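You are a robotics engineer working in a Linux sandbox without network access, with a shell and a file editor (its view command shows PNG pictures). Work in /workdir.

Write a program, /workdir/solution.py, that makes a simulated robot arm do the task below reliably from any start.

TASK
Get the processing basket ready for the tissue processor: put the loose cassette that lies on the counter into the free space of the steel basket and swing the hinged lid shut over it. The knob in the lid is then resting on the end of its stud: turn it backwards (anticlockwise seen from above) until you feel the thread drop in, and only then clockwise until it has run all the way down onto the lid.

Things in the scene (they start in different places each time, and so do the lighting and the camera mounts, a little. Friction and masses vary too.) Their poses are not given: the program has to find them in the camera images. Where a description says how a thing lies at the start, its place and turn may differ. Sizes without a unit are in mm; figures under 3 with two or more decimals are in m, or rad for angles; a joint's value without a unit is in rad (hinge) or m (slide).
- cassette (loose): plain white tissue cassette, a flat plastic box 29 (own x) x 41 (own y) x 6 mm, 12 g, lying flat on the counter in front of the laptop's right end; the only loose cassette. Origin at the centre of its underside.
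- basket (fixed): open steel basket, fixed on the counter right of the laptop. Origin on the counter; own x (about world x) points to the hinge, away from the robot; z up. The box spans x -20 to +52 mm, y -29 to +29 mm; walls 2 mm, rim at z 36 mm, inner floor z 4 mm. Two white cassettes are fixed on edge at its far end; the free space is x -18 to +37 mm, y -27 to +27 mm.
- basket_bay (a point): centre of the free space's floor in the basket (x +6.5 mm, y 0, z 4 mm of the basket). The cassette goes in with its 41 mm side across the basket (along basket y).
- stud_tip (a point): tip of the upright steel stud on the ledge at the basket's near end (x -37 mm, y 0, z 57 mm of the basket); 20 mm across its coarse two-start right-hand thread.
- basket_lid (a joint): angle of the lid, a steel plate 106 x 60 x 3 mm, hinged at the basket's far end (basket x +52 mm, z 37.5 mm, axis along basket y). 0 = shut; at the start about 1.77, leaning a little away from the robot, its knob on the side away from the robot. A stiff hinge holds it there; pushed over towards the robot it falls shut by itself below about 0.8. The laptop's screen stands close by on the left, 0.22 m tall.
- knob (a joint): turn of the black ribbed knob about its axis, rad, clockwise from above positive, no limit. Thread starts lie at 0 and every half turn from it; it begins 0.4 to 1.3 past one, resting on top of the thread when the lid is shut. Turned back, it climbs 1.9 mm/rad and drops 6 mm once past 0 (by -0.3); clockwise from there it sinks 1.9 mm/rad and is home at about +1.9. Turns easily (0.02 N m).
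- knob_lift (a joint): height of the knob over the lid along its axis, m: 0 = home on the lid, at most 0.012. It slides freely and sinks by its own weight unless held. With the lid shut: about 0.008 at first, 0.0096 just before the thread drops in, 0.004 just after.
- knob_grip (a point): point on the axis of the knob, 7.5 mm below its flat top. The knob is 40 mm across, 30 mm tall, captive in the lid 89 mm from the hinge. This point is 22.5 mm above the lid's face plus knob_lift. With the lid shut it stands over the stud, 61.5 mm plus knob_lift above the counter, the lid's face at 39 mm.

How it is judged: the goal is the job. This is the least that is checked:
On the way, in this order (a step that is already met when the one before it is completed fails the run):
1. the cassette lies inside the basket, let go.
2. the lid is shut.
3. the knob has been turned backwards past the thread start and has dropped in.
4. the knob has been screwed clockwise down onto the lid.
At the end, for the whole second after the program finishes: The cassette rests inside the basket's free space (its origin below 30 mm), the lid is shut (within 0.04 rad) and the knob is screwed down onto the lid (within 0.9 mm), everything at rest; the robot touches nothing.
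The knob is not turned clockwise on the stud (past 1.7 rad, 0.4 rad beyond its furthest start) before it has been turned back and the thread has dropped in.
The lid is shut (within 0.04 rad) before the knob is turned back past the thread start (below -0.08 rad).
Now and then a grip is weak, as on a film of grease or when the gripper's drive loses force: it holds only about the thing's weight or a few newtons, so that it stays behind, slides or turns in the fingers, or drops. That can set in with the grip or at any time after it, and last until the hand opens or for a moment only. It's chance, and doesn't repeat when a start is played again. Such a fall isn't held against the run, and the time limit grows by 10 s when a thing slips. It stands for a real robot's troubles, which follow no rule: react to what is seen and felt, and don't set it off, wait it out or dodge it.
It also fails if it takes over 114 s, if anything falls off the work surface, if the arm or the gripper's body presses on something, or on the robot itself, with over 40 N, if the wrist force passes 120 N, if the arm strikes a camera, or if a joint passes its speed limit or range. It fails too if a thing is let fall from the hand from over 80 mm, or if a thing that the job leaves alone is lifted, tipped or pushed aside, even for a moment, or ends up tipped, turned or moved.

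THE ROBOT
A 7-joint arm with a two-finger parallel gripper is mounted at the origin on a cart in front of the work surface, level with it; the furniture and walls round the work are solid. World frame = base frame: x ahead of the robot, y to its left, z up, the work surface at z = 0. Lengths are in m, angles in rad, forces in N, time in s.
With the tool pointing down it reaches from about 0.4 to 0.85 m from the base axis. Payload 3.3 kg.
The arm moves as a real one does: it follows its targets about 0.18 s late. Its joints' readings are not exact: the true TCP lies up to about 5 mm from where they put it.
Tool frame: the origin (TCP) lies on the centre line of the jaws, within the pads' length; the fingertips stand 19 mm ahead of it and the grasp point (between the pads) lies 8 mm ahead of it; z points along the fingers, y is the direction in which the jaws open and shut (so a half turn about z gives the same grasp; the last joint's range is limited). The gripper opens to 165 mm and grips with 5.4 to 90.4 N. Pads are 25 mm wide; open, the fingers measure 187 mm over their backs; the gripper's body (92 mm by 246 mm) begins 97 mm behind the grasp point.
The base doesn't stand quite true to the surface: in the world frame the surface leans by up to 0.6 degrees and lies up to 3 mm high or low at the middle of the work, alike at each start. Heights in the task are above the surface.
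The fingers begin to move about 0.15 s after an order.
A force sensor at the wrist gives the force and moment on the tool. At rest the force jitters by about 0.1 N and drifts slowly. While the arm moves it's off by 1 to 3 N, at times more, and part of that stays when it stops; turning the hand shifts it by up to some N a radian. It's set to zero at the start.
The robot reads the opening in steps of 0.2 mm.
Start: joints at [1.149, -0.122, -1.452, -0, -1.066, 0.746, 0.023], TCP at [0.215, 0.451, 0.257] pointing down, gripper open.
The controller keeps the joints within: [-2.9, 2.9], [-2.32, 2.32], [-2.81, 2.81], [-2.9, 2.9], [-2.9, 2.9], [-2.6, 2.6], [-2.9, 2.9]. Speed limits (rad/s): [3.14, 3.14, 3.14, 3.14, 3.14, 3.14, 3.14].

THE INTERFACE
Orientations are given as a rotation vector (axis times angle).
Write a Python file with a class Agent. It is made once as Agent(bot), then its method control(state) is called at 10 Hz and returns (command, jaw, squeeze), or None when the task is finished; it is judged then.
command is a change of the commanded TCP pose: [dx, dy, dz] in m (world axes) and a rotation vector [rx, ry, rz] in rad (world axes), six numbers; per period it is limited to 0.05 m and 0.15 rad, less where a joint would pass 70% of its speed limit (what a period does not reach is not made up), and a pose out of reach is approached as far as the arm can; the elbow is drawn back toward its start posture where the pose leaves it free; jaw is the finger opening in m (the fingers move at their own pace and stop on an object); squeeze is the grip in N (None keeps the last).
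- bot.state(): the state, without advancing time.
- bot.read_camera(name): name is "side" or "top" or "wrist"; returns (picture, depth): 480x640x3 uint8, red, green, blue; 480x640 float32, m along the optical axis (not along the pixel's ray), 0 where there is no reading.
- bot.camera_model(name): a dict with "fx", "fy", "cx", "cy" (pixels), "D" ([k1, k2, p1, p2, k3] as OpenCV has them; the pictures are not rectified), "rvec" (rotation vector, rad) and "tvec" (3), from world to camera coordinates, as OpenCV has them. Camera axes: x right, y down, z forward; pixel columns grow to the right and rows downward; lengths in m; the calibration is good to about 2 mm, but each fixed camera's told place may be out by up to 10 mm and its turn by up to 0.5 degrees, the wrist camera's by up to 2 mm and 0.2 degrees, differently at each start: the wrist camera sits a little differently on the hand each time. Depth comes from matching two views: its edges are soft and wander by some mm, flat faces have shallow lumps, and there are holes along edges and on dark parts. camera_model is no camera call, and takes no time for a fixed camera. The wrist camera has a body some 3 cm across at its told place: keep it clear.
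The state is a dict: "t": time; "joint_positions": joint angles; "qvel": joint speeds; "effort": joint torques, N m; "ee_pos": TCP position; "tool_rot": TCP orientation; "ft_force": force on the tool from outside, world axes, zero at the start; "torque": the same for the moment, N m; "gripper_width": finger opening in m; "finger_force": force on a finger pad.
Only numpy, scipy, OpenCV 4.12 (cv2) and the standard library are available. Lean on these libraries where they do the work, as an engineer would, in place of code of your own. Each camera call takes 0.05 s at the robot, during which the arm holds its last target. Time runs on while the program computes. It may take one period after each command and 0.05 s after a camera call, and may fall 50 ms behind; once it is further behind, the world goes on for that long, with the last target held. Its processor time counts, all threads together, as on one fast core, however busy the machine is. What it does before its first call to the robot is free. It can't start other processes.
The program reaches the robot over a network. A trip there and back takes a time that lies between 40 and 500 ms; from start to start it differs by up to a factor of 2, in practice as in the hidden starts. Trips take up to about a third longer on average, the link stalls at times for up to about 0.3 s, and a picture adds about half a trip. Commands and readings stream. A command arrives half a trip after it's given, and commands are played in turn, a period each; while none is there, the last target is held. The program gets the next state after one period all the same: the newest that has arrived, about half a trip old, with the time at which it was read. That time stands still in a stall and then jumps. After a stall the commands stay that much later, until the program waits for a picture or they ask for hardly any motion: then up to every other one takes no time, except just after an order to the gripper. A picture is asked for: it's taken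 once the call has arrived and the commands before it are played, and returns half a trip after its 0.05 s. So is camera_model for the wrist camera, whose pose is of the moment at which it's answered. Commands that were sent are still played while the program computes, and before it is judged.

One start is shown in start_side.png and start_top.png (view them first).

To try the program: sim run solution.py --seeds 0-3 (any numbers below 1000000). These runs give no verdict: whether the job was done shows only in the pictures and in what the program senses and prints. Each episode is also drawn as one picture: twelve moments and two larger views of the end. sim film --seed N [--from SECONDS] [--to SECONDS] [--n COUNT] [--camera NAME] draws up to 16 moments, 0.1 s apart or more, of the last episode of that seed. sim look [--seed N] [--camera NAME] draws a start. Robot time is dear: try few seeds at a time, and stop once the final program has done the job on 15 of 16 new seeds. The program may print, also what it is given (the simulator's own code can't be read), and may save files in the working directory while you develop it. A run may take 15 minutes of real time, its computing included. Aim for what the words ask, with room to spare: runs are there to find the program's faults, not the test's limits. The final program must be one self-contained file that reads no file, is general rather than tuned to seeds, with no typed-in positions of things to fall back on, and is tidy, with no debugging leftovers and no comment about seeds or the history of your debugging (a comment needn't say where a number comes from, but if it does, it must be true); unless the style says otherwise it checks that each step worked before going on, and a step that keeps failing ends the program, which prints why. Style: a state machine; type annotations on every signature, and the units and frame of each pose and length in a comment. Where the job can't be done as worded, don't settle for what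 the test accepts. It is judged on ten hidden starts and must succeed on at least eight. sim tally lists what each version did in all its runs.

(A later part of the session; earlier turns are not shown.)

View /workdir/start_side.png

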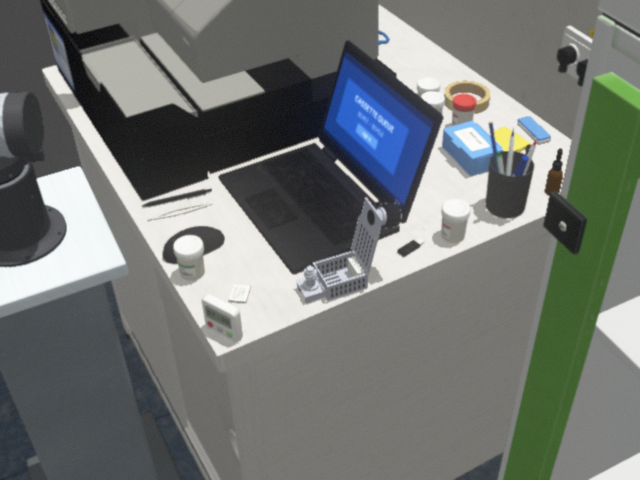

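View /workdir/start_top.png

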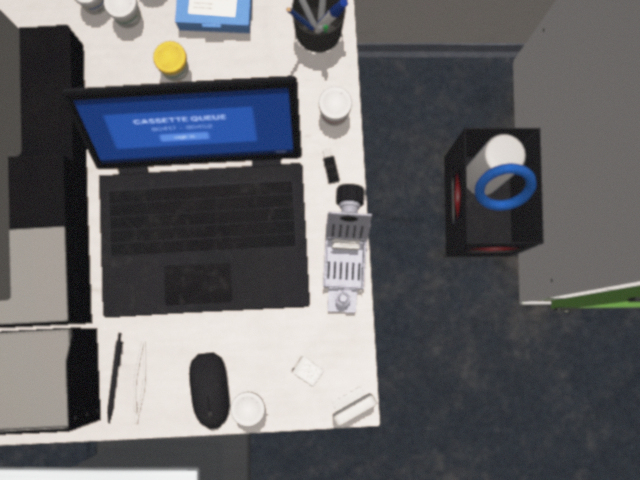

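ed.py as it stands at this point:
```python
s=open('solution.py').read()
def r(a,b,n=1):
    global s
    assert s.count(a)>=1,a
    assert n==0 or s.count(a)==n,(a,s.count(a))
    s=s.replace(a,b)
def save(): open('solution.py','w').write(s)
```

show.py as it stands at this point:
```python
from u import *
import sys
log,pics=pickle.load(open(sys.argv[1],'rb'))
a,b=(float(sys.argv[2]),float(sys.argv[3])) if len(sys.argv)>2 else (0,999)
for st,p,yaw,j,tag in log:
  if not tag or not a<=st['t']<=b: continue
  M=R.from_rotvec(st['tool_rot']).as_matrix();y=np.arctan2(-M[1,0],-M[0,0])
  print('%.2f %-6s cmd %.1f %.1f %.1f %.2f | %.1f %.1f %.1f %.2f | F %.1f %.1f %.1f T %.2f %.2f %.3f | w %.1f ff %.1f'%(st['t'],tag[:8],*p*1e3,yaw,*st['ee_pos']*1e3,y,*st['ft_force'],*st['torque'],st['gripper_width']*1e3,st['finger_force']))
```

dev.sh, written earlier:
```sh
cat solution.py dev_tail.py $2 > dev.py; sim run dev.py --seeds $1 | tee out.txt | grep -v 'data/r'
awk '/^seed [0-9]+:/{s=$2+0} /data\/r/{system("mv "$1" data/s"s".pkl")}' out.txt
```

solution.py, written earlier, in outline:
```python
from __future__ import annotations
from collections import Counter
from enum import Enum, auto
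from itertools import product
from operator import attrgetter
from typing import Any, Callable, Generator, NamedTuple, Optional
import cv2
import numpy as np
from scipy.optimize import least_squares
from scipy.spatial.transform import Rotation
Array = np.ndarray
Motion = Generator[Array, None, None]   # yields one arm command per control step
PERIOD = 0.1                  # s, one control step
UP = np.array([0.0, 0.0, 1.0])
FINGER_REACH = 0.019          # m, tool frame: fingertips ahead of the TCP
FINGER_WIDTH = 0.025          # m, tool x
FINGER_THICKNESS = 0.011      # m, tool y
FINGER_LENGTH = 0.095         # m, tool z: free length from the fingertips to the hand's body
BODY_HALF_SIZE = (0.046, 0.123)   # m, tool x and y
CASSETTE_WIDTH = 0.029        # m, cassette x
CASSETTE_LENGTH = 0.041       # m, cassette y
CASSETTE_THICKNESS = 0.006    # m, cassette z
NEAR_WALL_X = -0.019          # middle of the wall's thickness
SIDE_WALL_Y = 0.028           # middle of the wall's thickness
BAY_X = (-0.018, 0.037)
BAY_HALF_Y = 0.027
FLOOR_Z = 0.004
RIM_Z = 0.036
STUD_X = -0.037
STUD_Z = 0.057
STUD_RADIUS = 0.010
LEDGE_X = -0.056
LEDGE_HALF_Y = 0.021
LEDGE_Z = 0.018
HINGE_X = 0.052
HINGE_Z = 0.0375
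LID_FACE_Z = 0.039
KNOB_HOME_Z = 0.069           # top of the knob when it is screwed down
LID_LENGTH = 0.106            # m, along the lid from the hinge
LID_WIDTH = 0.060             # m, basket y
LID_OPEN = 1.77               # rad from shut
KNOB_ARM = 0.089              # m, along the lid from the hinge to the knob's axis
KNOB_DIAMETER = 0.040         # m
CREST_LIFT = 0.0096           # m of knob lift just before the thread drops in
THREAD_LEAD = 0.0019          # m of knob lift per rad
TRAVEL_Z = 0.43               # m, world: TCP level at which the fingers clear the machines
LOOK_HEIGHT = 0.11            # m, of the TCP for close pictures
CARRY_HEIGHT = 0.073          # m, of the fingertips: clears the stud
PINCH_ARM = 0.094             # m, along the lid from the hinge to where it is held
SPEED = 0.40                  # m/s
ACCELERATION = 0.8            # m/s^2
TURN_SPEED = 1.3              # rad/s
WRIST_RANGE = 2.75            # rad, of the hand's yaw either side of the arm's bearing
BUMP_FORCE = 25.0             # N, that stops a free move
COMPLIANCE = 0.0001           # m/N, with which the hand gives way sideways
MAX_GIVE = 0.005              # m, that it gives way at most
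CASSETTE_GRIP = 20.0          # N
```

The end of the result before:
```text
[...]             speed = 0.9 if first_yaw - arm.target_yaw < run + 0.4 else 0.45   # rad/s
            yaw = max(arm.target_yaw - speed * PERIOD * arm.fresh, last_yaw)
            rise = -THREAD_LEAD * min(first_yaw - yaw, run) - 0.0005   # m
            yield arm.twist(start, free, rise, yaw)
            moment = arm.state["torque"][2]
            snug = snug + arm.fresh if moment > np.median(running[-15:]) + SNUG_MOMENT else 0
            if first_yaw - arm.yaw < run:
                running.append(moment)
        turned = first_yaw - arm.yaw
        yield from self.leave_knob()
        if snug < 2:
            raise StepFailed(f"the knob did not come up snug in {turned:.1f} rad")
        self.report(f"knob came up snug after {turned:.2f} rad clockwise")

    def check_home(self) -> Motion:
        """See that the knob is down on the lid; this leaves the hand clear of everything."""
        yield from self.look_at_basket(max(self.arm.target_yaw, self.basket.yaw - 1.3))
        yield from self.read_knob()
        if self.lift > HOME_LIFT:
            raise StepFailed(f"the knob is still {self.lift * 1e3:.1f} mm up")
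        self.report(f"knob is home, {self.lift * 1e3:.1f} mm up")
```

```bash
cd /workdir; python3 - <<'E'
import ed
from ed import r,save
r("        tcp = np.append((spot - hand_rotation(yaw).apply(self.camera.place))[:2], counter_z + height)\n","        tcp = spot - hand_rotation(yaw).apply(self.camera.place)       # m, world\n        tcp[2] = counter_z + height\n")
L=ed.s.split('\n')
def c(key,text):
    hit=[i for i,l in enumerate(L) if key in l]; assert hit,key
    for i in hit[::-1]:
        l=L[i]; n=l+'   # '+text
        if len(n)<=100 and l.count('(')==l.count(')'): L[i]=n
        else: L.insert(i,' '*(len(l)-len(l.lstrip()))+'# '+text)
c("level = points[::4, ::4]","m, world: pale points near z = 0")
c("lid_end = HINGE_X","m, basket x")
c("shape = np.select(","m, basket z of the stud, ledge, floor, rim, lid and knob")
c("guess.origin[:2], axis=-1) < 0.10","m")
c("stud_points = points[","m")
c("stud = stud_points.mean","m, world")
c("walls = points[(height","m, world")
c("pose = np.append((guess.origin","x, y in m and yaw in rad, world")
c("raised = (view.height > CASS","m")
c("corners = cv2.boxPoints","m, in the face's plane")
c("cassette.origin[:2], axis=-1) < 0.06","m")
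c("beneath = ((x <","m, grasp frame: the fingers' footprints, with a margin")
c("ground = max(ground, underside - 0.003)","m, world z")
c("x, y, z = np.moveaxis(basket.to_local","m, basket")
c("along, above = HINGE_X","m from the hinge")
c("back = np.clip(self.position","m, world")
c("start = np.append(self.target, self.target_yaw)","m and rad, world")
c("if (np.linalg.norm(self.position - self.target) < 0.008","tolerances in m, rad and rad/s")
c("return abs(self.width - size)","m")
c("self.jaw, self.squeeze = size","m, N")
c("free = self.force[2]","N, world z")
c("z = max(self.target[2] - 0.0003","m, world")
c("goal = Frame(self.basket.to_world(-0.090","m, basket frame: the TCP that puts the wrist camera about over the basket")
c("midway = (bearing","rad, world")
c("spot = basket.to_world(x, y, 0)","m, world")
c("touch = np.append(grasp","m, world TCP")
c("start = self.lid_hold(self.lid)","m, world")
c("over = np.append(start[:2]","m, world")
c("across = self.basket.to_world","basket y axis, world")
c("hold = np.append(self.knob_axis","m, world TCP")
c("first_yaw = bearing(self.knob_axis) + 0.4","rad, world")
c("start = arm.target","m, world")
c("lowest_yaw = bearing(","rad, world")
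ed.s='\n'.join(L);save()
E
awk 'length>100' solution.py; python3 -c "import solution"; sim run solution.py --seeds 100-103
```

```text
seed 100: ran (56.29 s, 0.25 s of it while the program computed)
  peaks (forces smoothed over 0.04 s; joint_speed as a share of its limit): {'wrist_N': 20.72, 'joint_speed': 0.34}
  printed:
      8.8 s  basket at [ 0.488 -0.376  0.002] m
     11.1 s  cassette at [ 0.36  -0.369  0.007] m
     24.6 s  cassette is in the basket, lid open by 1.80 rad
     34.2 s  lid is shut (-0.002 rad), knob 7.8 mm up
     41.3 s  felt the knob give way after 1.27 rad backwards
     43.5 s  thread has dropped in, knob 4.6 mm up
     52.1 s  knob came up snug after 3.32 rad clockwise
     54.9 s  knob is home, -0.1 mm up
     54.9 s  done: cassette in the basket, lid shut, knob screwed down
seed 101: ran (59.6 s, 0.29 s of it while the program computed)
  peaks (forces smoothed over 0.04 s; joint_speed as a share of its limit): {'wrist_N': 22.18, 'joint_speed': 0.38}
  printed:
      7.7 s  basket at [ 0.497 -0.379  0.002] m
     11.8 s  cassette at [ 0.335 -0.285  0.007] m
     25.9 s  cassette is in the basket, lid open by 1.72 rad
     35.5 s  lid is shut (0.000 rad), knob 7.6 mm up
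     43.1 s  felt the knob give way after 1.39 rad backwards
     45.3 s  thread has dropped in, knob 4.7 mm up
     54.9 s  knob came up snug after 3.85 rad clockwise
     58.2 s  knob is home, -0.4 mm up
     58.2 s  done: cassette in the basket, lid shut, knob screwed down
seed 102: ran (57.24 s, 0.23 s of it while the program computed)
  peaks (forces smoothed over 0.04 s; joint_speed as a share of its limit): {'wrist_N': 22.29, 'joint_speed': 0.35}
  printed:
      8.8 s  basket at [ 0.402 -0.377 -0.   ] m
     11.3 s  cassette at [ 0.282 -0.322  0.005] m
     24.7 s  cassette is in the basket, lid open by 1.76 rad
     34.4 s  lid is shut (-0.001 rad), knob 7.6 mm up
     42.2 s  felt the knob give way after 1.38 rad backwards
     44.4 s  thread has dropped in, knob 4.6 mm up
     53.1 s  knob came up snug after 3.29 rad clockwise
     55.8 s  knob is home, -0.1 mm up
     55.8 s  done: cassette in the basket, lid shut, knob screwed down
seed 103: ran (57.23 s, 0.25 s of it while the program computed)
  peaks (forces smoothed over 0.04 s; joint_speed as a share of its limit): {'wrist_N': 19.23, 'joint_speed': 0.44}
  printed:
      9.2 s  basket at [ 0.451 -0.381  0.002] m
     11.4 s  cassette at [ 0.298 -0.34   0.007] m
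     25.4 s  cassette is in the basket, lid open by 1.78 rad
     35.1 s  lid is shut (0.001 rad), knob 8.6 mm up
     41.5 s  felt the knob give way after 0.82 rad backwards
     43.8 s  thread has dropped in, knob 4.6 mm up
     53.0 s  knob came up snug after 3.42 rad clockwise
     55.8 s  knob is home, -0.2 mm up
     55.8 s  done: cassette in the basket, lid shut, knob screwed down
seed 100 drawn, picture: /workdir/pics/film_16_100.png
seed 101 drawn, picture: /workdir/pics/film_16_101.png
seed 102 drawn, picture: /workdir/pics/film_16_102.png
seed 103 drawn, picture: /workdir/pics/film_16_103.png
4 run
```

View /workdir/pics/film_16_101.png

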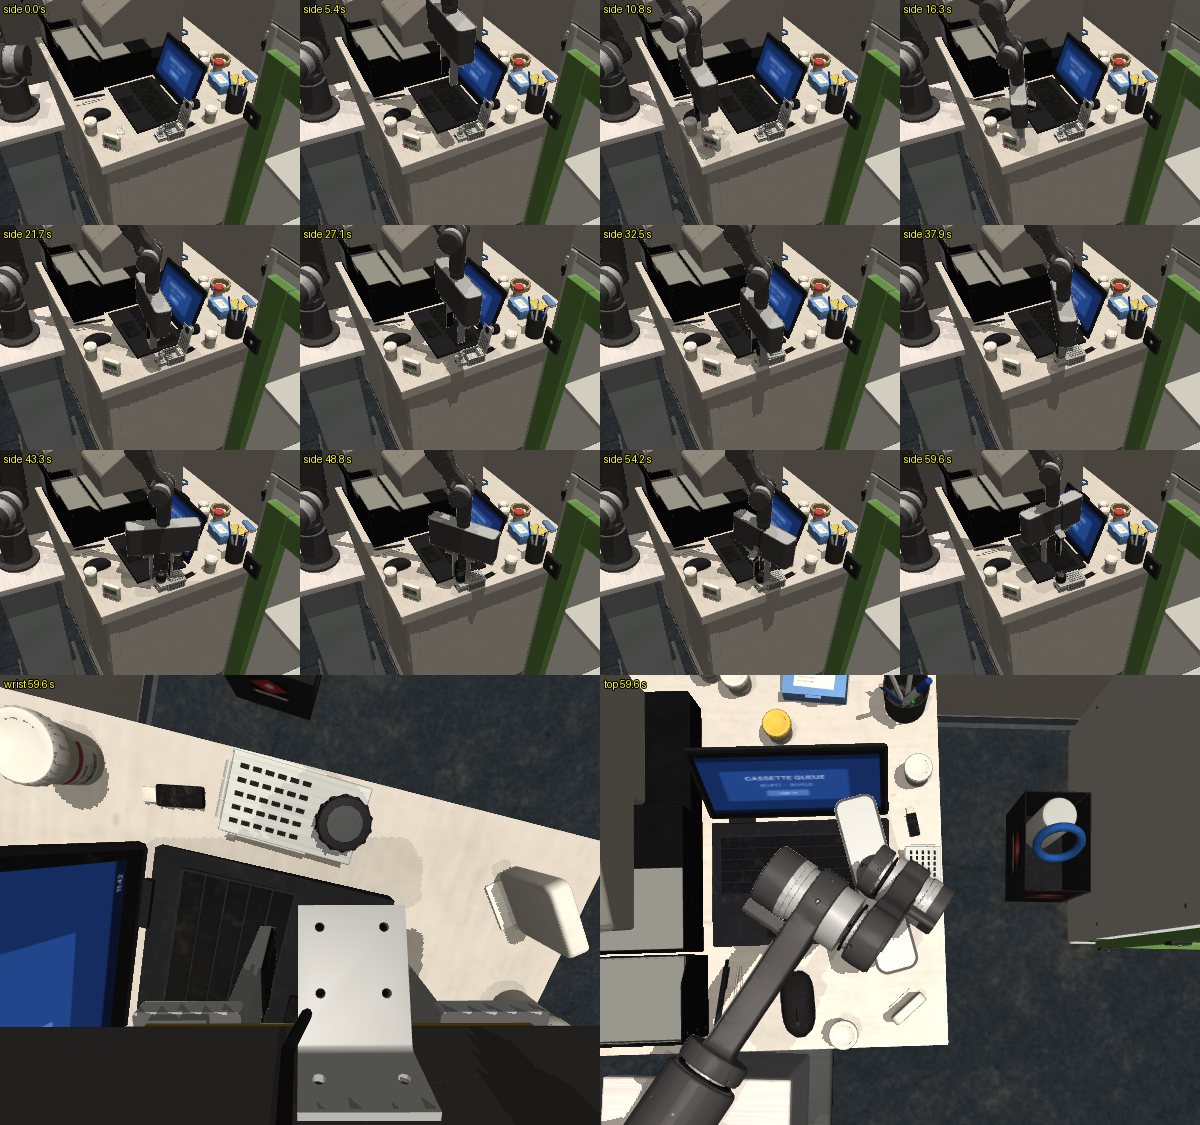

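```bash
cd /workdir; sim run solution.py --seeds 104-109 | grep -v drawn
```

```text
seed 104: ran (54.49 s, 0.24 s of it while the program computed)
  peaks (forces smoothed over 0.04 s; joint_speed as a share of its limit): {'wrist_N': 21.07, 'joint_speed': 0.43}
  printed:
      8.0 s  basket at [ 0.489 -0.376  0.003] m
     10.0 s  cassette at [ 0.283 -0.332  0.008] m
     24.7 s  cassette is in the basket, lid open by 1.74 rad
     33.7 s  lid is shut (-0.001 rad), knob 7.8 mm up
     40.4 s  felt the knob give way after 1.21 rad backwards
     42.5 s  thread has dropped in, knob 4.5 mm up
     50.7 s  knob came up snug after 3.30 rad clockwise
     53.1 s  knob is home, -0.2 mm up
     53.1 s  done: cassette in the basket, lid shut, knob screwed down
seed 105: ran (61.14 s, 0.25 s of it while the program computed)
  peaks (forces smoothed over 0.04 s; joint_speed as a share of its limit): {'wrist_N': 20.38, 'joint_speed': 0.45}
  printed:
      9.0 s  basket at [ 0.476 -0.374  0.003] m
     11.5 s  cassette at [ 0.366 -0.373  0.008] m
     26.6 s  cassette is in the basket, lid open by 1.72 rad
     36.2 s  lid is shut (-0.001 rad), knob 7.5 mm up
     44.0 s  felt the knob give way after 1.39 rad backwards
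     46.2 s  thread has dropped in, knob 4.7 mm up
     56.3 s  SCREW_DOWN failed: the knob did not come up snug in 4.0 rad
     59.7 s  knob is home, -0.4 mm up
     59.7 s  done: cassette in the basket, lid shut, knob screwed down
seed 106: ran (54.54 s, 0.23 s of it while the program computed)
  peaks (forces smoothed over 0.04 s; joint_speed as a share of its limit): {'wrist_N': 21.58, 'joint_speed': 0.37}
  printed:
      7.8 s  basket at [ 0.501 -0.382  0.002] m
     10.3 s  cassette at [ 0.302 -0.325  0.007] m
     24.3 s  cassette is in the basket, lid open by 1.79 rad
     33.9 s  lid is shut (-0.001 rad), knob 8.7 mm up
     40.4 s  felt the knob give way after 0.85 rad backwards
     42.6 s  thread has dropped in, knob 4.7 mm up
     50.6 s  knob came up snug after 3.04 rad clockwise
     53.1 s  knob is home, 0.2 mm up
     53.1 s  done: cassette in the basket, lid shut, knob screwed down
seed 107: ran (52.25 s, 0.23 s of it while the program computed)
  peaks (forces smoothed over 0.04 s; joint_speed as a share of its limit): {'wrist_N': 20.05, 'joint_speed': 0.37}
  printed:
      7.2 s  basket at [ 0.477 -0.378  0.001] m
      9.5 s  cassette at [ 0.299 -0.341  0.006] m
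     21.6 s  cassette is in the basket, lid open by 1.75 rad
     30.5 s  lid is shut (-0.001 rad), knob 8.5 mm up
     36.9 s  felt the knob give way after 0.97 rad backwards
     38.9 s  thread has dropped in, knob 4.7 mm up
     48.1 s  knob came up snug after 3.76 rad clockwise
     50.9 s  knob is home, -0.3 mm up
     50.9 s  done: cassette in the basket, lid shut, knob screwed down
seed 108: ran (54.93 s, 0.2 s of it while the program computed)
  peaks (forces smoothed over 0.04 s; joint_speed as a share of its limit): {'wrist_N': 21.04, 'joint_speed': 0.43}
  printed:
      7.5 s  basket at [ 0.49  -0.376  0.001] m
      9.8 s  cassette at [ 0.334 -0.295  0.006] m
     23.9 s  cassette is in the basket, lid open by 1.71 rad
     33.3 s  lid is shut (-0.001 rad), knob 8.3 mm up
     39.9 s  felt the knob give way after 1.03 rad backwards
     42.1 s  thread has dropped in, knob 4.6 mm up
     50.7 s  knob came up snug after 3.32 rad clockwise
     53.5 s  knob is home, -0.1 mm up
     53.5 s  done: cassette in the basket, lid shut, knob screwed down
seed 109: ran (70.88 s, 0.28 s of it while the program computed)
  peaks (forces smoothed over 0.04 s; joint_speed as a share of its limit): {'wrist_N': 19.21, 'joint_speed': 0.48}
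  printed:
      9.3 s  basket at [ 0.47  -0.376  0.002] m
     11.8 s  cassette at [ 0.345 -0.339  0.007] m
     17.3 s  LOAD_CASSETTE failed: the jaws closed to 31 mm, not 41 mm
     21.1 s  CHECK_LOADED failed: the cassette does not lie in the basket
     23.2 s  cassette at [ 0.345 -0.338  0.008] m
     38.2 s  cassette is in the basket, lid open by 1.75 rad
     48.1 s  lid is shut (-0.002 rad), knob 8.8 mm up
     54.3 s  felt the knob give way after 0.75 rad backwards
     56.6 s  thread has dropped in, knob 4.7 mm up
     66.2 s  knob came up snug after 3.62 rad clockwise
     69.5 s  knob is home, -0.3 mm up
     69.5 s  done: cassette in the basket, lid shut, knob screwed down
6 run
```

```bash
cd /workdir; bash dev.sh 105,109 | grep -E "seed.*ran|fail|snug|home"; python3 show.py data/s109.pkl 13.8 18.5; python3 show.py data/s105.pkl 49 57.5 | awk 'NR%2'
```

```text
seed 105: ran (61.21 s, 0.28 s of it while the program computed)
     56.4 s  SCREW_DOWN failed: the knob did not come up snug in 4.0 rad
     59.7 s  knob is home, -0.4 mm up
seed 109: ran (58.93 s, 0.27 s of it while the program computed)
     54.2 s  knob came up snug after 3.63 rad clockwise
     57.5 s  knob is home, -0.4 mm up
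13.84 LOAD_CAS cmd 345.4 -339.3 25.1 -1.10 | 345.1 -339.5 35.7 -1.10 | F 2.0 0.1 -0.2 T 0.01 0.00 -0.036 | w 57.0 ff 0.0
13.96 LOAD_CAS cmd 345.4 -339.3 25.1 -1.10 | 344.3 -340.3 28.3 -1.10 | F 1.9 0.7 -0.4 T -0.08 0.09 -0.036 | w 57.0 ff 0.0
14.07 LOAD_CAS cmd 345.4 -339.3 25.1 -1.10 | 344.8 -340.4 26.2 -1.10 | F 2.2 1.0 -0.1 T 0.01 0.00 -0.029 | w 57.0 ff 0.0
14.15 LOAD_CAS cmd 345.4 -339.3 24.8 -1.10 | 345.1 -340.4 25.8 -1.10 | F 2.4 1.0 0.0 T 0.01 0.00 -0.026 | w 57.0 ff 0.0
14.26 LOAD_CAS cmd 345.4 -339.3 24.5 -1.10 | 345.5 -340.1 25.5 -1.10 | F 2.3 0.7 -0.1 T 0.01 0.01 -0.027 | w 57.0 ff 0.0
14.33 LOAD_CAS cmd 345.4 -339.3 24.2 -1.10 | 345.6 -340.0 25.5 -1.10 | F 2.4 0.6 0.1 T -0.03 0.02 -0.035 | w 57.0 ff 0.1
14.45 LOAD_CAS cmd 345.4 -339.3 23.9 -1.10 | 345.7 -340.0 25.4 -1.10 | F 1.9 0.1 0.6 T -0.13 0.09 -0.041 | w 57.0 ff 0.3
14.55 LOAD_CAS cmd 345.4 -339.3 23.6 -1.10 | 345.7 -340.0 25.4 -1.10 | F 1.8 0.1 0.9 T -0.15 0.11 -0.043 | w 57.0 ff 0.4
14.66 LOAD_CAS cmd 345.4 -339.3 23.3 -1.10 | 345.7 -339.9 25.2 -1.10 | F 1.9 0.0 1.0 T -0.15 0.11 -0.056 | w 57.0 ff 0.4
14.72 LOAD_CAS cmd 345.4 -339.3 23.0 -1.10 | 345.6 -339.8 25.0 -1.10 | F 2.0 0.2 0.8 T -0.13 0.11 -0.044 | w 57.0 ff 0.4
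14.86 LOAD_CAS cmd 345.4 -339.3 22.7 -1.10 | 345.5 -339.7 24.5 -1.10 | F 1.7 0.4 1.1 T -0.10 0.11 -0.038 | w 57.0 ff 0.4
14.96 LOAD_CAS cmd 345.4 -339.3 22.4 -1.10 | 345.5 -339.6 24.1 -1.10 | F 2.1 0.5 1.0 T -0.09 0.12 -0.032 | w 57.0 ff 0.4
15.03 LOAD_CAS cmd 345.4 -339.3 22.1 -1.10 | 345.4 -339.6 23.9 -1.10 | F 2.1 0.5 0.9 T -0.08 0.11 -0.027 | w 57.0 ff 0.4
15.14 LOAD_CAS cmd 345.4 -339.3 21.8 -1.10 | 345.4 -339.5 23.6 -1.10 | F 1.8 0.4 1.1 T -0.07 0.11 -0.032 | w 57.0 ff 0.3
15.25 LOAD_CAS cmd 345.4 -339.3 21.5 -1.10 | 345.4 -339.5 23.3 -1.10 | F 1.9 0.3 0.9 T -0.07 0.10 -0.029 | w 57.0 ff 0.3
15.36 LOAD_CAS cmd 345.4 -339.3 21.2 -1.10 | 345.4 -339.4 22.9 -1.10 | F 2.4 0.5 0.7 T -0.06 0.10 -0.029 | w 57.0 ff 0.3
15.44 LOAD_CAS cmd 345.4 -339.3 20.9 -1.10 | 345.3 -339.4 22.7 -1.10 | F 2.2 0.6 0.8 T -0.06 0.10 -0.035 | w 57.0 ff 0.3
15.56 LOAD_CAS cmd 345.4 -339.3 20.6 -1.10 | 345.3 -339.5 22.4 -1.10 | F 2.1 0.4 0.8 T -0.05 0.09 -0.026 | w 57.0 ff 0.3
15.66 LOAD_CAS cmd 345.4 -339.3 20.3 -1.10 | 345.3 -339.4 22.0 -1.10 | F 2.0 0.7 0.9 T -0.06 0.09 -0.035 | w 57.0 ff 0.3
15.75 LOAD_CAS cmd 345.4 -339.3 20.0 -1.10 | 345.3 -339.4 21.8 -1.10 | F 2.3 0.5 0.8 T -0.06 0.09 -0.030 | w 57.0 ff 0.3
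15.85 LOAD_CAS cmd 345.4 -339.3 19.7 -1.10 | 345.3 -339.4 21.5 -1.10 | F 2.1 0.6 0.9 T -0.05 0.09 -0.034 | w 57.0 ff 0.3
15.95 LOAD_CAS cmd 345.4 -339.3 19.4 -1.10 | 345.3 -339.4 21.2 -1.10 | F 1.9 0.7 0.6 T -0.05 0.09 -0.033 | w 57.0 ff 0.3
16.06 LOAD_CAS cmd 345.4 -339.3 19.1 -1.10 | 345.3 -339.3 20.8 -1.10 | F 2.1 0.3 0.8 T -0.07 0.11 -0.030 | w 57.0 ff 0.3
16.16 LOAD_CAS cmd 345.4 -339.3 18.8 -1.10 | 345.3 -339.3 20.6 -1.10 | F 1.7 0.6 1.2 T -0.05 0.16 -0.032 | w 57.0 ff 0.4
16.26 LOAD_CAS cmd 345.4 -339.3 18.5 -1.10 | 345.3 -339.4 20.3 -1.10 | F 1.6 0.6 1.2 T -0.05 0.19 -0.027 | w 57.0 ff 0.5
16.35 LOAD_CAS cmd 345.4 -339.3 18.2 -1.10 | 345.4 -339.4 20.0 -1.10 | F 1.5 0.6 1.0 T -0.05 0.22 -0.026 | w 57.0 ff 0.6
16.46 LOAD_CAS cmd 345.4 -339.3 20.9 -1.10 | 345.4 -339.5 19.7 -1.10 | F 1.1 0.7 1.6 T -0.05 0.25 -0.030 | w 57.0 ff 0.7
16.54 LOAD_CAS cmd 345.4 -339.3 20.9 -1.10 | 345.4 -339.5 19.5 -1.10 | F 0.9 0.4 1.9 T -0.07 0.28 -0.026 | w 57.0 ff 0.8
16.64 LOAD_CAS cmd 345.4 -339.3 20.9 -1.10 | 345.5 -339.6 19.2 -1.10 | F 0.9 0.4 3.1 T -0.07 0.36 -0.035 | w 57.0 ff 1.5
16.71 LOAD_CAS cmd 345.4 -339.3 20.9 -1.10 | 345.5 -339.6 19.2 -1.10 | F 0.7 0.8 4.1 T -0.01 0.43 -0.042 | w 57.0 ff 1.8
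16.86 LOAD_CAS cmd 345.4 -339.3 20.9 -1.10 | 345.5 -339.6 19.2 -1.10 | F 0.4 1.3 6.2 T 0.06 0.57 -0.065 | w 57.0 ff 2.9
16.94 LOAD_CAS cmd 345.4 -339.3 20.9 -1.10 | 345.5 -339.6 19.1 -1.10 | F 0.3 1.4 6.2 T 0.06 0.55 -0.064 | w 57.0 ff 2.9
17.06 LOAD_CAS cmd 345.4 -339.3 20.9 -1.10 | 345.5 -339.6 19.1 -1.10 | F 0.5 1.1 5.9 T 0.02 0.51 -0.057 | w 57.0 ff 2.8
17.16 LOAD_CAS cmd 345.4 -339.3 20.9 -1.10 | 345.5 -339.6 19.1 -1.10 | F 0.7 1.0 5.8 T -0.03 0.46 -0.056 | w 57.0 ff 2.7
17.26 LOAD_CAS cmd 345.4 -339.3 20.9 -1.10 | 345.5 -339.6 19.1 -1.10 | F 0.8 0.9 5.7 T -0.04 0.44 -0.054 | w 57.0 ff 2.7
17.33 LOAD_CAS cmd 345.4 -339.3 20.9 -1.10 | 345.5 -339.6 19.1 -1.10 | F 0.8 0.8 5.6 T -0.05 0.43 -0.048 | w 57.0 ff 2.7
17.45 LOAD_CAS cmd 345.4 -339.3 20.9 -1.10 | 345.5 -339.6 19.1 -1.10 | F 0.8 0.8 5.7 T -0.06 0.43 -0.050 | w 57.0 ff 2.6
17.56 LOAD_CAS cmd 345.4 -339.3 20.9 -1.10 | 345.5 -339.6 19.1 -1.10 | F 0.8 0.8 5.6 T -0.06 0.42 -0.054 | w 57.0 ff 2.6
17.66 LOAD_CAS cmd 345.4 -339.3 20.9 -1.10 | 345.5 -339.6 19.1 -1.10 | F 0.8 0.8 5.6 T -0.06 0.41 -0.042 | w 57.0 ff 2.6
17.75 LOAD_CAS cmd 345.4 -339.3 20.9 -1.10 | 345.4 -339.6 19.1 -1.10 | F 0.9 0.8 5.5 T -0.07 0.42 -0.051 | w 57.0 ff 2.6
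17.86 LOAD_CAS cmd 345.4 -339.3 20.9 -1.10 | 345.5 -339.6 19.2 -1.10 | F 0.9 0.8 5.5 T -0.07 0.42 -0.053 | w 57.0 ff 2.6
17.95 LOAD_CAS cmd 345.4 -339.3 20.9 -1.10 | 345.4 -339.6 19.1 -1.10 | F 0.9 0.7 5.7 T -0.07 0.41 -0.038 | w 57.0 ff 2.6
18.03 LOAD_CAS cmd 345.4 -339.3 20.9 -1.10 | 345.5 -339.6 19.2 -1.10 | F 0.8 0.7 5.5 T -0.07 0.41 -0.049 | w 57.0 ff 2.6
18.17 LOAD_CAS cmd 345.4 -339.3 20.9 -1.10 | 345.5 -339.6 19.2 -1.10 | F 0.9 0.7 5.5 T -0.07 0.42 -0.043 | w 57.0 ff 2.6
18.24 LOAD_CAS cmd 345.4 -339.3 20.9 -1.10 | 345.5 -339.6 19.2 -1.10 | F 0.8 0.7 5.6 T -0.08 0.41 -0.044 | w 57.0 ff 2.6
18.36 LOAD_CAS cmd 345.4 -339.3 20.9 -1.10 | 345.5 -339.6 19.2 -1.10 | F 0.8 0.8 5.5 T -0.07 0.41 -0.041 | w 57.0 ff 2.6
18.46 LOAD_CAS cmd 345.4 -339.3 20.9 -1.10 | 345.4 -339.6 19.1 -1.10 | F 1.0 0.8 5.6 T -0.08 0.41 -0.043 | w 57.0 ff 2.6
49.04 SCREW_DO cmd 438.6 -372.0 79.5 1.21 | 438.6 -372.0 80.1 1.30 | F -0.4 -0.4 -0.3 T -0.07 0.01 -0.005 | w 37.7 ff 10.0
49.23 SCREW_DO cmd 438.7 -372.0 79.1 1.03 | 438.6 -372.0 80.1 1.30 | F -0.3 -0.5 0.1 T -0.07 0.00 -0.001 | w 37.7 ff 10.0
49.42 SCREW_DO cmd 438.6 -372.0 78.8 0.85 | 438.6 -371.9 80.1 1.30 | F -0.4 -0.5 0.3 T -0.07 -0.01 0.004 | w 37.7 ff 10.0
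49.62 SCREW_DO cmd 438.9 -372.1 78.4 0.67 | 438.8 -372.0 79.9 1.20 | F 0.5 -0.8 1.1 T -0.01 -0.08 0.017 | w 37.7 ff 10.0
49.82 SCREW_DO cmd 438.9 -372.2 78.1 0.49 | 438.9 -372.1 79.6 1.04 | F -0.5 -0.5 0.6 T -0.13 -0.16 0.028 | w 37.7 ff 10.0
50.02 SCREW_DO cmd 439.4 -372.3 77.8 0.31 | 439.2 -372.2 79.2 0.86 | F 1.5 -0.7 0.2 T -0.23 -0.25 0.043 | w 37.7 ff 10.0
50.21 SCREW_DO cmd 439.6 -372.6 77.4 0.13 | 439.3 -372.4 79.0 0.69 | F 2.4 -2.1 1.0 T -0.31 -0.21 0.045 | w 37.7 ff 10.0
50.42 SCREW_DO cmd 439.8 -372.9 77.1 -0.05 | 439.5 -372.6 78.6 0.50 | F 2.8 -2.7 0.5 T -0.49 -0.09 0.065 | w 37.7 ff 10.0
50.63 SCREW_DO cmd 439.7 -373.2 76.7 -0.23 | 439.6 -372.8 78.2 0.31 | F 1.1 -3.4 3.5 T -0.57 0.06 0.055 | w 37.7 ff 10.0
50.83 SCREW_DO cmd 439.8 -373.4 76.4 -0.41 | 439.6 -373.1 77.8 0.13 | F 1.5 -3.5 3.6 T -0.58 0.14 0.065 | w 37.7 ff 10.0
51.03 SCREW_DO cmd 439.8 -373.7 76.1 -0.59 | 439.6 -373.3 77.4 -0.05 | F 1.2 -4.1 4.7 T -0.57 0.16 0.058 | w 37.7 ff 10.0
51.23 SCREW_DO cmd 439.9 -374.0 75.7 -0.77 | 439.6 -373.5 77.1 -0.23 | F 2.4 -5.2 4.9 T -0.53 0.19 0.048 | w 37.7 ff 10.0
51.43 SCREW_DO cmd 439.8 -374.3 75.4 -0.95 | 439.5 -373.7 76.7 -0.41 | F 2.4 -5.8 4.5 T -0.50 0.20 0.022 | w 37.7 ff 10.0
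51.62 SCREW_DO cmd 439.7 -374.4 75.0 -1.13 | 439.4 -373.9 76.4 -0.58 | F 2.1 -4.5 5.3 T -0.41 0.25 0.015 | w 37.7 ff 10.0
51.83 SCREW_DO cmd 439.4 -374.6 75.0 -1.31 | 439.3 -374.1 76.0 -0.77 | F 0.0 -5.1 4.2 T -0.38 0.25 -0.010 | w 37.7 ff 10.0
52.04 SCREW_DO cmd 439.4 -374.9 75.0 -1.49 | 439.2 -374.2 75.7 -0.96 | F 1.3 -6.4 3.8 T -0.33 0.28 -0.031 | w 37.7 ff 10.0
52.23 SCREW_DO cmd 439.1 -375.1 75.0 -1.63 | 439.0 -374.3 75.5 -1.12 | F -0.2 -7.2 2.6 T -0.27 0.29 -0.058 | w 37.7 ff 10.0
52.41 SCREW_DO cmd 438.8 -375.2 75.0 -1.72 | 438.9 -374.4 75.4 -1.29 | F -0.6 -7.1 3.2 T -0.25 0.32 -0.074 | w 37.7 ff 10.0
52.64 SCREW_DO cmd 438.6 -375.1 75.0 -1.81 | 438.7 -374.5 75.4 -1.50 | F -1.1 -6.2 4.8 T -0.23 0.28 -0.096 | w 37.7 ff 10.0
52.83 SCREW_DO cmd 438.4 -375.2 75.0 -1.90 | 438.5 -374.5 75.5 -1.62 | F -1.3 -6.6 4.0 T -0.23 0.27 -0.114 | w 37.7 ff 10.0
53.04 SCREW_DO cmd 438.2 -375.2 75.0 -1.99 | 438.4 -374.5 75.4 -1.72 | F -2.6 -6.2 4.8 T -0.24 0.26 -0.113 | w 37.7 ff 10.0
53.22 SCREW_DO cmd 438.1 -375.3 75.0 -2.08 | 438.3 -374.6 75.4 -1.80 | F -2.2 -6.5 3.4 T -0.26 0.23 -0.120 | w 37.7 ff 10.0
53.44 SCREW_DO cmd 437.9 -375.3 75.0 -2.17 | 438.2 -374.7 75.3 -1.90 | F -2.7 -6.4 3.0 T -0.28 0.24 -0.099 | w 37.7 ff 10.0
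53.64 SCREW_DO cmd 437.8 -375.3 75.0 -2.26 | 438.1 -374.7 75.2 -1.99 | F -2.8 -6.4 1.8 T -0.29 0.23 -0.074 | w 37.7 ff 10.0
53.83 SCREW_DO cmd 437.8 -375.3 75.0 -2.35 | 437.9 -374.6 75.0 -2.07 | F -2.3 -7.0 2.1 T -0.30 0.22 -0.057 | w 37.7 ff 10.0
54.03 SCREW_DO cmd 437.4 -375.3 75.0 -2.44 | 437.8 -374.6 74.9 -2.16 | F -4.1 -6.7 1.2 T -0.32 0.21 -0.033 | w 37.7 ff 10.0
54.24 SCREW_DO cmd 437.3 -375.2 75.0 -2.53 | 437.6 -374.5 74.7 -2.26 | F -4.1 -6.3 2.5 T -0.32 0.24 -0.040 | w 37.7 ff 10.0
54.43 SCREW_DO cmd 437.2 -375.0 75.0 -2.62 | 437.5 -374.5 74.6 -2.34 | F -3.8 -5.7 1.6 T -0.34 0.21 -0.006 | w 37.7 ff 10.0
54.64 SCREW_DO cmd 437.0 -375.0 75.0 -2.71 | 437.4 -374.4 74.4 -2.44 | F -4.0 -6.2 2.5 T -0.31 0.25 0.018 | w 37.7 ff 10.0
54.83 SCREW_DO cmd 436.9 -374.8 75.0 -2.74 | 437.3 -374.3 74.2 -2.52 | F -4.4 -5.3 2.0 T -0.33 0.23 0.035 | w 37.7 ff 10.0
55.00 SCREW_DO cmd 436.9 -374.8 75.0 -2.74 | 437.2 -374.3 74.1 -2.60 | F -3.9 -5.7 2.9 T -0.35 0.25 0.033 | w 37.7 ff 10.0
55.19 SCREW_DO cmd 436.7 -374.6 75.0 -2.74 | 437.1 -374.1 73.9 -2.68 | F -4.7 -5.4 2.8 T -0.31 0.21 0.057 | w 37.7 ff 10.0
55.43 SCREW_DO cmd 436.7 -374.6 75.0 -2.74 | 437.0 -374.1 73.9 -2.73 | F -3.1 -4.0 0.9 T -0.03 0.02 0.057 | w 37.7 ff 10.0
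55.62 SCREW_DO cmd 437.0 -374.0 73.9 -2.74 | 437.0 -374.0 73.9 -2.73 | F -3.1 -3.9 -1.6 T -0.02 -0.01 0.085 | w 37.7 ff 10.0
55.83 SCREW_DO cmd 437.0 -374.0 73.9 -2.74 | 437.0 -374.0 73.9 -2.73 | F -2.7 -4.4 -4.7 T -0.13 -0.12 0.107 | w 37.7 ff 10.0
56.02 SCREW_DO cmd 437.0 -374.0 73.9 -2.74 | 437.0 -374.0 74.0 -2.73 | F -2.4 -4.6 -7.1 T -0.16 -0.18 0.061 | w 37.7 ff 10.0
56.24 SCREW_DO cmd 437.0 -374.0 73.9 -2.74 | 436.9 -373.8 74.2 -2.74 | F -2.8 -4.6 -0.9 T 0.11 -0.05 -0.200 | w 40.8 ff 0.0
56.44 CHECK_HO cmd 437.0 -374.0 77.4 -2.74 | 436.8 -374.4 74.7 -2.74 | F -2.8 -4.4 -0.2 T 0.11 -0.05 -0.201 | w 57.6 ff 0.0
56.64 CHECK_HO cmd 437.0 -374.0 96.5 -2.74 | 436.7 -374.6 74.7 -2.74 | F -2.4 -4.2 -0.1 T 0.10 -0.06 -0.195 | w 58.1 ff 0.0
56.82 CHECK_HO cmd 436.9 -372.0 112.0 -2.70 | 436.5 -374.7 74.7 -2.74 | F -2.7 -4.3 0.0 T 0.10 -0.05 -0.199 | w 58.1 ff 0.0
57.04 CHECK_HO cmd 436.9 -364.5 112.5 -2.56 | 435.8 -373.2 77.5 -2.74 | F -3.3 -4.9 -1.5 T 0.12 -0.04 -0.204 | w 58.1 ff 0.0
57.24 CHECK_HO cmd 436.7 -353.3 112.5 -2.35 | 437.0 -373.7 96.4 -2.73 | F -3.2 -6.1 0.1 T 0.09 -0.06 -0.207 | w 58.1 ff 0.0
57.43 CHECK_HO cmd 436.5 -339.8 112.5 -2.11 | 437.6 -371.4 109.8 -2.68 | F -2.2 -4.3 1.1 T 0.08 -0.05 -0.214 | w 58.1 ff 0.0
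```

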